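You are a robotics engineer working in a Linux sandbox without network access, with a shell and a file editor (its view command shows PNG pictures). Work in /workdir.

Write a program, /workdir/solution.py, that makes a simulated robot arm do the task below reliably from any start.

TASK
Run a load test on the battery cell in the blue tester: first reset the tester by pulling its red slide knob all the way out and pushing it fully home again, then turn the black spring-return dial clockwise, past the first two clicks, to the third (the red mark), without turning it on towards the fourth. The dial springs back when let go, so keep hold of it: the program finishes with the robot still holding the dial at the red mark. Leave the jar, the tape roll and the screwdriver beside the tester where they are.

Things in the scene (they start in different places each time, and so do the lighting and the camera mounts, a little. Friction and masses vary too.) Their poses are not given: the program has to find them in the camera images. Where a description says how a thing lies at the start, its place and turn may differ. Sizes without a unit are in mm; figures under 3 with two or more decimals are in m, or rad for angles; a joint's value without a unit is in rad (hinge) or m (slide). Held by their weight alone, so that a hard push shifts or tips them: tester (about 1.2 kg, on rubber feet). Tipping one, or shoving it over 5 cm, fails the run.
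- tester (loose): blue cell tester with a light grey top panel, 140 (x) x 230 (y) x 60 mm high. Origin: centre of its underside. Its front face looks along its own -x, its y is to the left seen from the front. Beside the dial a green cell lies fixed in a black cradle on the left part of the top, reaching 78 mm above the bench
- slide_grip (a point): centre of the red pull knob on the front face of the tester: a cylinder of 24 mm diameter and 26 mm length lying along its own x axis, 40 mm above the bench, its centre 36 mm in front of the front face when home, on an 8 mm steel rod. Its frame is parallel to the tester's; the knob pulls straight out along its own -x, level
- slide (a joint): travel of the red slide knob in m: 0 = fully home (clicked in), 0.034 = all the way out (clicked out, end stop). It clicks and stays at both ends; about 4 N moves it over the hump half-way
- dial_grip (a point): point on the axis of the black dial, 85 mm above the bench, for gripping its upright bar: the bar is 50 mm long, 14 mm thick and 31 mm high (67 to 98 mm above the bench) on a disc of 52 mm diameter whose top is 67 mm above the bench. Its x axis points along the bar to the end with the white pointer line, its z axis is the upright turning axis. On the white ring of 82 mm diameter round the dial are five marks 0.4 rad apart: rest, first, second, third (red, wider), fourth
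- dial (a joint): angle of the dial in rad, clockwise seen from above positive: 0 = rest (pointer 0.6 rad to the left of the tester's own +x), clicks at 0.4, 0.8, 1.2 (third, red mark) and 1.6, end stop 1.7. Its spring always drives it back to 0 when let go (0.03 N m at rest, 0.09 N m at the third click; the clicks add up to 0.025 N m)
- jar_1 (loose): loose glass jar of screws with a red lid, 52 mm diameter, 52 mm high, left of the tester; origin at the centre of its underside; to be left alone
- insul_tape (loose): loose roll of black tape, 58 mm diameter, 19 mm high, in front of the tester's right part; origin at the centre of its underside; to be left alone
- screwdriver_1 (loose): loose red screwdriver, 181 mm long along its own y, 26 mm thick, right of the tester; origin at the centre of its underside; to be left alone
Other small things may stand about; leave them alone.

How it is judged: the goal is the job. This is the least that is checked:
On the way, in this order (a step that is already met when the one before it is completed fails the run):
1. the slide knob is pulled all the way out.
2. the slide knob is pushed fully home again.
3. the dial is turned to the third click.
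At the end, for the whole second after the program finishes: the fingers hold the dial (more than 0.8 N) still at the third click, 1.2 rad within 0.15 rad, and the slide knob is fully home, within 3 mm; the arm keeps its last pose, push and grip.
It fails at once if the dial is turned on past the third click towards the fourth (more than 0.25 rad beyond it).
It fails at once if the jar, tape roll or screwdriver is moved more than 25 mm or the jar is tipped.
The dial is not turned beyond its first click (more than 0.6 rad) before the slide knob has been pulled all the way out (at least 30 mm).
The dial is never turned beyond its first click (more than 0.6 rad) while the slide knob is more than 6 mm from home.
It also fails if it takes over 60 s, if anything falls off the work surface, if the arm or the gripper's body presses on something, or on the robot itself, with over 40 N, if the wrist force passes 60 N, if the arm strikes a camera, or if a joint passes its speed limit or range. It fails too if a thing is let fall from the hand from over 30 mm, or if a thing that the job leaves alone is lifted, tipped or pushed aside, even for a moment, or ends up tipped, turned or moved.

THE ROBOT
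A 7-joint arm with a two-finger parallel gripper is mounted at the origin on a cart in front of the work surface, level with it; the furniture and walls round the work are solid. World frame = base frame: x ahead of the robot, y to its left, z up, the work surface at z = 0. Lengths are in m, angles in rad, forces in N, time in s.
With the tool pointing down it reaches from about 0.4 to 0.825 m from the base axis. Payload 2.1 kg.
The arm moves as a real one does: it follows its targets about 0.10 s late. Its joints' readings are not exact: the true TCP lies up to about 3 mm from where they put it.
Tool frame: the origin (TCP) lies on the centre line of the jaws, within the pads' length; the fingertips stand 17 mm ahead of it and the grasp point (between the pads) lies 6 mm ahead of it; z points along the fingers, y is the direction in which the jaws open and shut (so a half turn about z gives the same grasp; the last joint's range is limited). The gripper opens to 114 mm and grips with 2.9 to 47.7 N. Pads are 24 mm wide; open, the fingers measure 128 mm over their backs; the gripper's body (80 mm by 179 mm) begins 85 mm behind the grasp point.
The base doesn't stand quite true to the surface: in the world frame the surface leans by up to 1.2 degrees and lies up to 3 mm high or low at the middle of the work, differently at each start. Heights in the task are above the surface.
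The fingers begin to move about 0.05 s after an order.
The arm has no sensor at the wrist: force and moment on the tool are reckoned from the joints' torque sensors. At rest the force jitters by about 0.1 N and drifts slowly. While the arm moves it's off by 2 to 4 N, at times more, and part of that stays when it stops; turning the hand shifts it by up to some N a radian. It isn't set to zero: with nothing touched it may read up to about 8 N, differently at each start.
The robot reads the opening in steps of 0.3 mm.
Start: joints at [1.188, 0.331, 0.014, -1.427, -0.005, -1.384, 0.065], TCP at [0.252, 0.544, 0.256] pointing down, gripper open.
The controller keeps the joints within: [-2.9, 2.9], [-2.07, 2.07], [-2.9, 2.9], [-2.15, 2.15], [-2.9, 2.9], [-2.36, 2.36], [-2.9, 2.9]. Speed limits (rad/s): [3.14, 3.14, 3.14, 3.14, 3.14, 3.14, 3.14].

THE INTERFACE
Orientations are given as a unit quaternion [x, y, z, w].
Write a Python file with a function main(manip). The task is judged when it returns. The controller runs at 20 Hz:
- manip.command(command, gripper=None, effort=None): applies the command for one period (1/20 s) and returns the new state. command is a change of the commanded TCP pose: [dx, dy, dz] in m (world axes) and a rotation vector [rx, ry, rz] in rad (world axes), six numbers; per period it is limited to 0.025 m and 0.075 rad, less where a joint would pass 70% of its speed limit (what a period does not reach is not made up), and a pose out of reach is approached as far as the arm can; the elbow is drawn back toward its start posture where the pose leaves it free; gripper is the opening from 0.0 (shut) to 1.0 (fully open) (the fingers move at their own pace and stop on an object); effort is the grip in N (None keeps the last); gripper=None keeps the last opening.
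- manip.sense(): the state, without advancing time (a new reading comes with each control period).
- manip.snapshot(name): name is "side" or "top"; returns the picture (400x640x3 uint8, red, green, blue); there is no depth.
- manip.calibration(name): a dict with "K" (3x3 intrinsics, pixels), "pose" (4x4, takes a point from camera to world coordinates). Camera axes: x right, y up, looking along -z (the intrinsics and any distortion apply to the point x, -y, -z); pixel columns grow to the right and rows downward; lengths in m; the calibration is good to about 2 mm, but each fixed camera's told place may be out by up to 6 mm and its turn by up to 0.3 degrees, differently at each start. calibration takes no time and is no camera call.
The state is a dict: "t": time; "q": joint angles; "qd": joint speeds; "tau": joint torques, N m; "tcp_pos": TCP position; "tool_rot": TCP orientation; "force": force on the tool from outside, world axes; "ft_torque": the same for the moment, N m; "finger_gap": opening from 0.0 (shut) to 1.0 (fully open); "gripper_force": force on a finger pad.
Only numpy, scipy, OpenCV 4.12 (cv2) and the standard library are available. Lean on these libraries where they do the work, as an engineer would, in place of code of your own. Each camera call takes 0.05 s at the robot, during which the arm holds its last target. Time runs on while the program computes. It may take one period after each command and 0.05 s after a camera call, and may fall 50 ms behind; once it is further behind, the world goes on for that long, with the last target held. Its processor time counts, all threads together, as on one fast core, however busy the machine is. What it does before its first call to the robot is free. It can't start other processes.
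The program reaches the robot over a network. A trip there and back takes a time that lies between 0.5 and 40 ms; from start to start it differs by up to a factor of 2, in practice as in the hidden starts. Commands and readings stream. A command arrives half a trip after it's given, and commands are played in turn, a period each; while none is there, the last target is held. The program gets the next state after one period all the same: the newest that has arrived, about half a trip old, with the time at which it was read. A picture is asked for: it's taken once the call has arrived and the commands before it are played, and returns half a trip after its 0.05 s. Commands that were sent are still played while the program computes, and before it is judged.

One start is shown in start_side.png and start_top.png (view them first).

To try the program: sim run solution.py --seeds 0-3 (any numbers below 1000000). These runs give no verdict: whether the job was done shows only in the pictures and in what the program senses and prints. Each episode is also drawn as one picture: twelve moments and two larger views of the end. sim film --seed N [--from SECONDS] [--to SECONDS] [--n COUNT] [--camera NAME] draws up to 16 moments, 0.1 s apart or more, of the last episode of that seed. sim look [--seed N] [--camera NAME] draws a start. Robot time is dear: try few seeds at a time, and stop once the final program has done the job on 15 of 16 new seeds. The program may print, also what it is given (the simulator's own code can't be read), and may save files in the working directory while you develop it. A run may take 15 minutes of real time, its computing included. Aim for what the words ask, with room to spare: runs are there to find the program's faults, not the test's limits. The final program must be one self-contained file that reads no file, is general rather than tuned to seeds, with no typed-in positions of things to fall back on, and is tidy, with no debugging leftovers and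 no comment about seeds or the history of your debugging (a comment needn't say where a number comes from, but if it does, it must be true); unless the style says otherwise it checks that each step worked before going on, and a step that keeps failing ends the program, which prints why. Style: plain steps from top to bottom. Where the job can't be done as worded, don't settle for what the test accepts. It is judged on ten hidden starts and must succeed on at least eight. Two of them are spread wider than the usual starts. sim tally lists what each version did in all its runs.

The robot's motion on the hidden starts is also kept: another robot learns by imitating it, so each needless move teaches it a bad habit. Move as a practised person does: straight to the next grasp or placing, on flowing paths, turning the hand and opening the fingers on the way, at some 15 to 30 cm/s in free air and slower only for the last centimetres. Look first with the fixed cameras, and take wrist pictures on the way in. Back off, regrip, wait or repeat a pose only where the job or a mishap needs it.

View /workdir/start_side.png

View /workdir/start_top.png

```bash
cd /workdir; ls -la; sim --help; sim run --help; sim look --help; sim film --help; nproc; python3 -c "import cv2,scipy,numpy;print(cv2.__version__,scipy.__version__,numpy.__version__)"
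```

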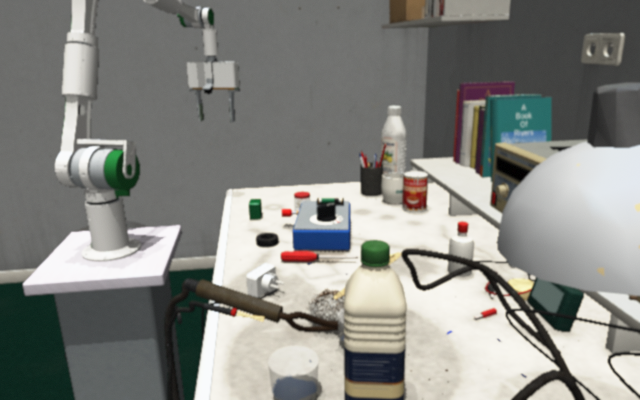

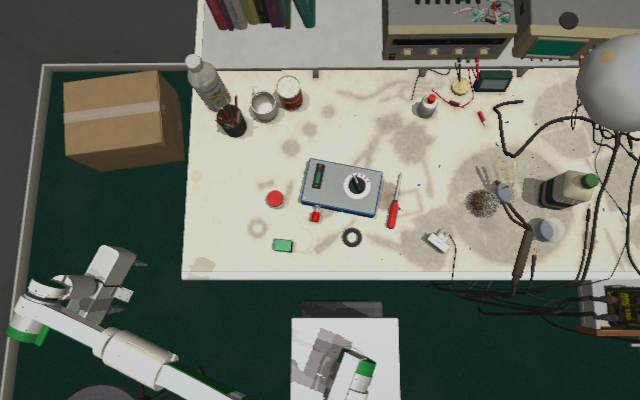

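```text
total 672
drwxr-xr-x  3 agent agent   4096 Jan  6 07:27 .
drwxr-xr-x 23 root  root    4096 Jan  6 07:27 ..
drwxr-xr-x  2 agent agent   4096 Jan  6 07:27 pics
-rw-r--r--  1 agent agent 316517 Jan  1  1970 start_side.png
-rw-r--r--  1 agent agent 355222 Jan  1  1970 start_top.png
usage: sim [-h] {run,look,film,tally} ...

positional arguments:
  {run,look,film,tally}

options:
  -h, --help            show this help message and exit
usage: sim run [-h] [--seeds SEEDS] [--film] program

positional arguments:
  program

options:
  -h, --help     show this help message and exit
  --seeds SEEDS
  --film
usage: sim look [-h] [--seed SEED] [--camera CAMERA]

options:
  -h, --help       show this help message and exit
  --seed SEED
  --camera CAMERA
usage: sim film [-h] [--seed SEED] [--from START] [--to STOP] [--n N]
                [--camera CAMERA]

options:
  -h, --help       show this help message and exit
  --seed SEED
  --from START
  --to STOP
  --n N
  --camera CAMERA
4
4.12.0 1.16.1 2.3.5
```

```bash
cd /workdir; mkdir -p data; cat > grab.py <<'E'
import numpy as np, pickle, os, glob
def main(manip):
    d={'s':manip.sense()}
    for n in ('top','side'):
        d[n]=manip.snapshot(n); d[n+'_cal']=manip.calibration(n)
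    d['top2']=manip.snapshot('top')
    i=len(glob.glob('data/g*.pkl'))
    import hashlib
    h=hashlib.md5(np.array(d['top_cal']['pose']).tobytes()).hexdigest()[:6]
    pickle.dump(d,open(f'data/g{i:02d}_{h}.pkl','wb'))
    print(i,h,d['s'],d['top_cal'],d['side_cal'])
E
sim run grab.py --seeds 0-1; ls data pics; sim look --seed 2; sim tally
```

```text
seed 0: ran (1.57 s)
  peaks (forces smoothed over 0.04 s; joint_speed as a share of its limit): {'wrist_N': 0.28, 'joint_speed': 0.0}
  printed:
    0 2823d8 {'t': 0.0, 'q': array([ 1.18957776e+00,  3.34715418e-01,  1.73408710e-02, -1.43153655e+00,
            6.56962929e-05, -1.38020481e+00,  6.64437762e-02]), 'qd': array([-0.00209572,  0.00441688, -0.00088681, -0.00498635, -0.0018418 ,
            0.00252389, -0.00330721]), 'tau': array([  0.65033827, -21.1694654 ,  -0.45939724,  10.39955932,
            -0.02138169,  -0.72660516,  -0.06015826]), 'tcp_pos': array([0.24823627, 0.54584036, 0.25088637]), 'tool_rot': array([ 0.8420262 ,  0.53942357, -0.00364883, -0.00088569]), 'force': array([ 1.99649772,  1.73396218, -2.77021502]), 'ft_torque': array([ 0.20806348, -0.44629147, -0.13001677]), 'gripper_force': 0.0, 'finger_gap': 1.0000176149374669} {'K': array([[449.11895818,   0.        , 327.18786686],
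           [  0.        , 449.11895818, 194.60695343],
           [  0.        ,   0.        ,   1.        ]]), 'pose': array([[-0.00452952,  0.97911904, -0.20323725,  0.25702249],
           [-0.99993913, -0.0064795 , -0.00893026,  0.05023847],
           [-0.01006066,  0.20318443,  0.9790888 ,  1.36941534],
           [ 0.        ,  0.        ,  0.        ,  1.        ]])} {'K': array([[496.97012556,   0.        , 311.72554364],
           [  0.        , 496.97012556, 197.93353797],
           [  0.        ,   0.        ,   1.        ]]), 'pose': array([[ 0.99240798,  0.0562598 , -0.10936745,  0.36329616],
           [-0.12061031,  0.2711212 , -0.95495887, -1.21262448],
           [-0.02407396,  0.96089964,  0.27584836,  0.4462529 ],
           [ 0.        ,  0.        ,  0.        ,  1.        ]])}
seed 1: ran (1.56 s)
  peaks (forces smoothed over 0.04 s; joint_speed as a share of its limit): {'wrist_N': 0.29, 'joint_speed': 0.01}
  printed:
    1 d4c734 {'t': 0.0, 'q': array([ 1.18965106e+00,  3.34749659e-01,  1.73585531e-02, -1.42740075e+00,
           -1.15329590e-04, -1.38036854e+00,  6.71333438e-02]), 'qd': array([-0.00708112, -0.00062314, -0.00072309,  0.00083812, -0.0090822 ,
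           -0.00026234,  0.00144309]), 'tau': array([  0.38614699, -18.90335219,  -0.27469927,  13.8491628 ,
            -0.33297276,   0.58779381,  -0.09116082]), 'tcp_pos': array([0.24883803, 0.54737623, 0.25270028]), 'tool_rot': array([ 0.84218422,  0.53918247, -0.00201492, -0.00198587]), 'force': array([-0.32287525, -3.15266547, -0.75479889]), 'ft_torque': array([-0.12664182,  0.0447205 , -0.15319328]), 'gripper_force': 0.0, 'finger_gap': 1.0000176149374669} {'K': array([[449.11895818,   0.        , 327.18786686],
           [  0.        , 449.11895818, 194.60695343],
           [  0.        ,   0.        ,   1.        ]]), 'pose': array([[-0.01894234,  0.98640768, -0.16322092,  0.27891315],
           [-0.99980917, -0.01790806,  0.0078058 ,  0.05628475],
           [ 0.00477673,  0.16333763,  0.98655867,  1.36598397],
           [ 0.        ,  0.        ,  0.        ,  1.        ]])} {'K': array([[496.97012556,   0.        , 311.72554364],
           [  0.        , 496.97012556, 197.93353797],
           [  0.        ,   0.        ,   1.        ]]), 'pose': array([[ 0.99398556,  0.05989387, -0.09168115,  0.38872162],
           [-0.10603083,  0.31696953, -0.9424902 , -1.20205809],
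           [-0.02738925,  0.94654268,  0.32141373,  0.48409005],
           [ 0.        ,  0.        ,  0.        ,  1.        ]])}
2 run
data:
g00_2823d8.pkl
g01_d4c734.pkl

pics:
picture: /workdir/pics/look_1.png
version 1, grab.py: 2 runs, on seeds 0-1; peak wrist force 0 N, highest fall 0 mm, largest shift of a thing to be left alone 0 mm
The program as it stands hasn't run.
```

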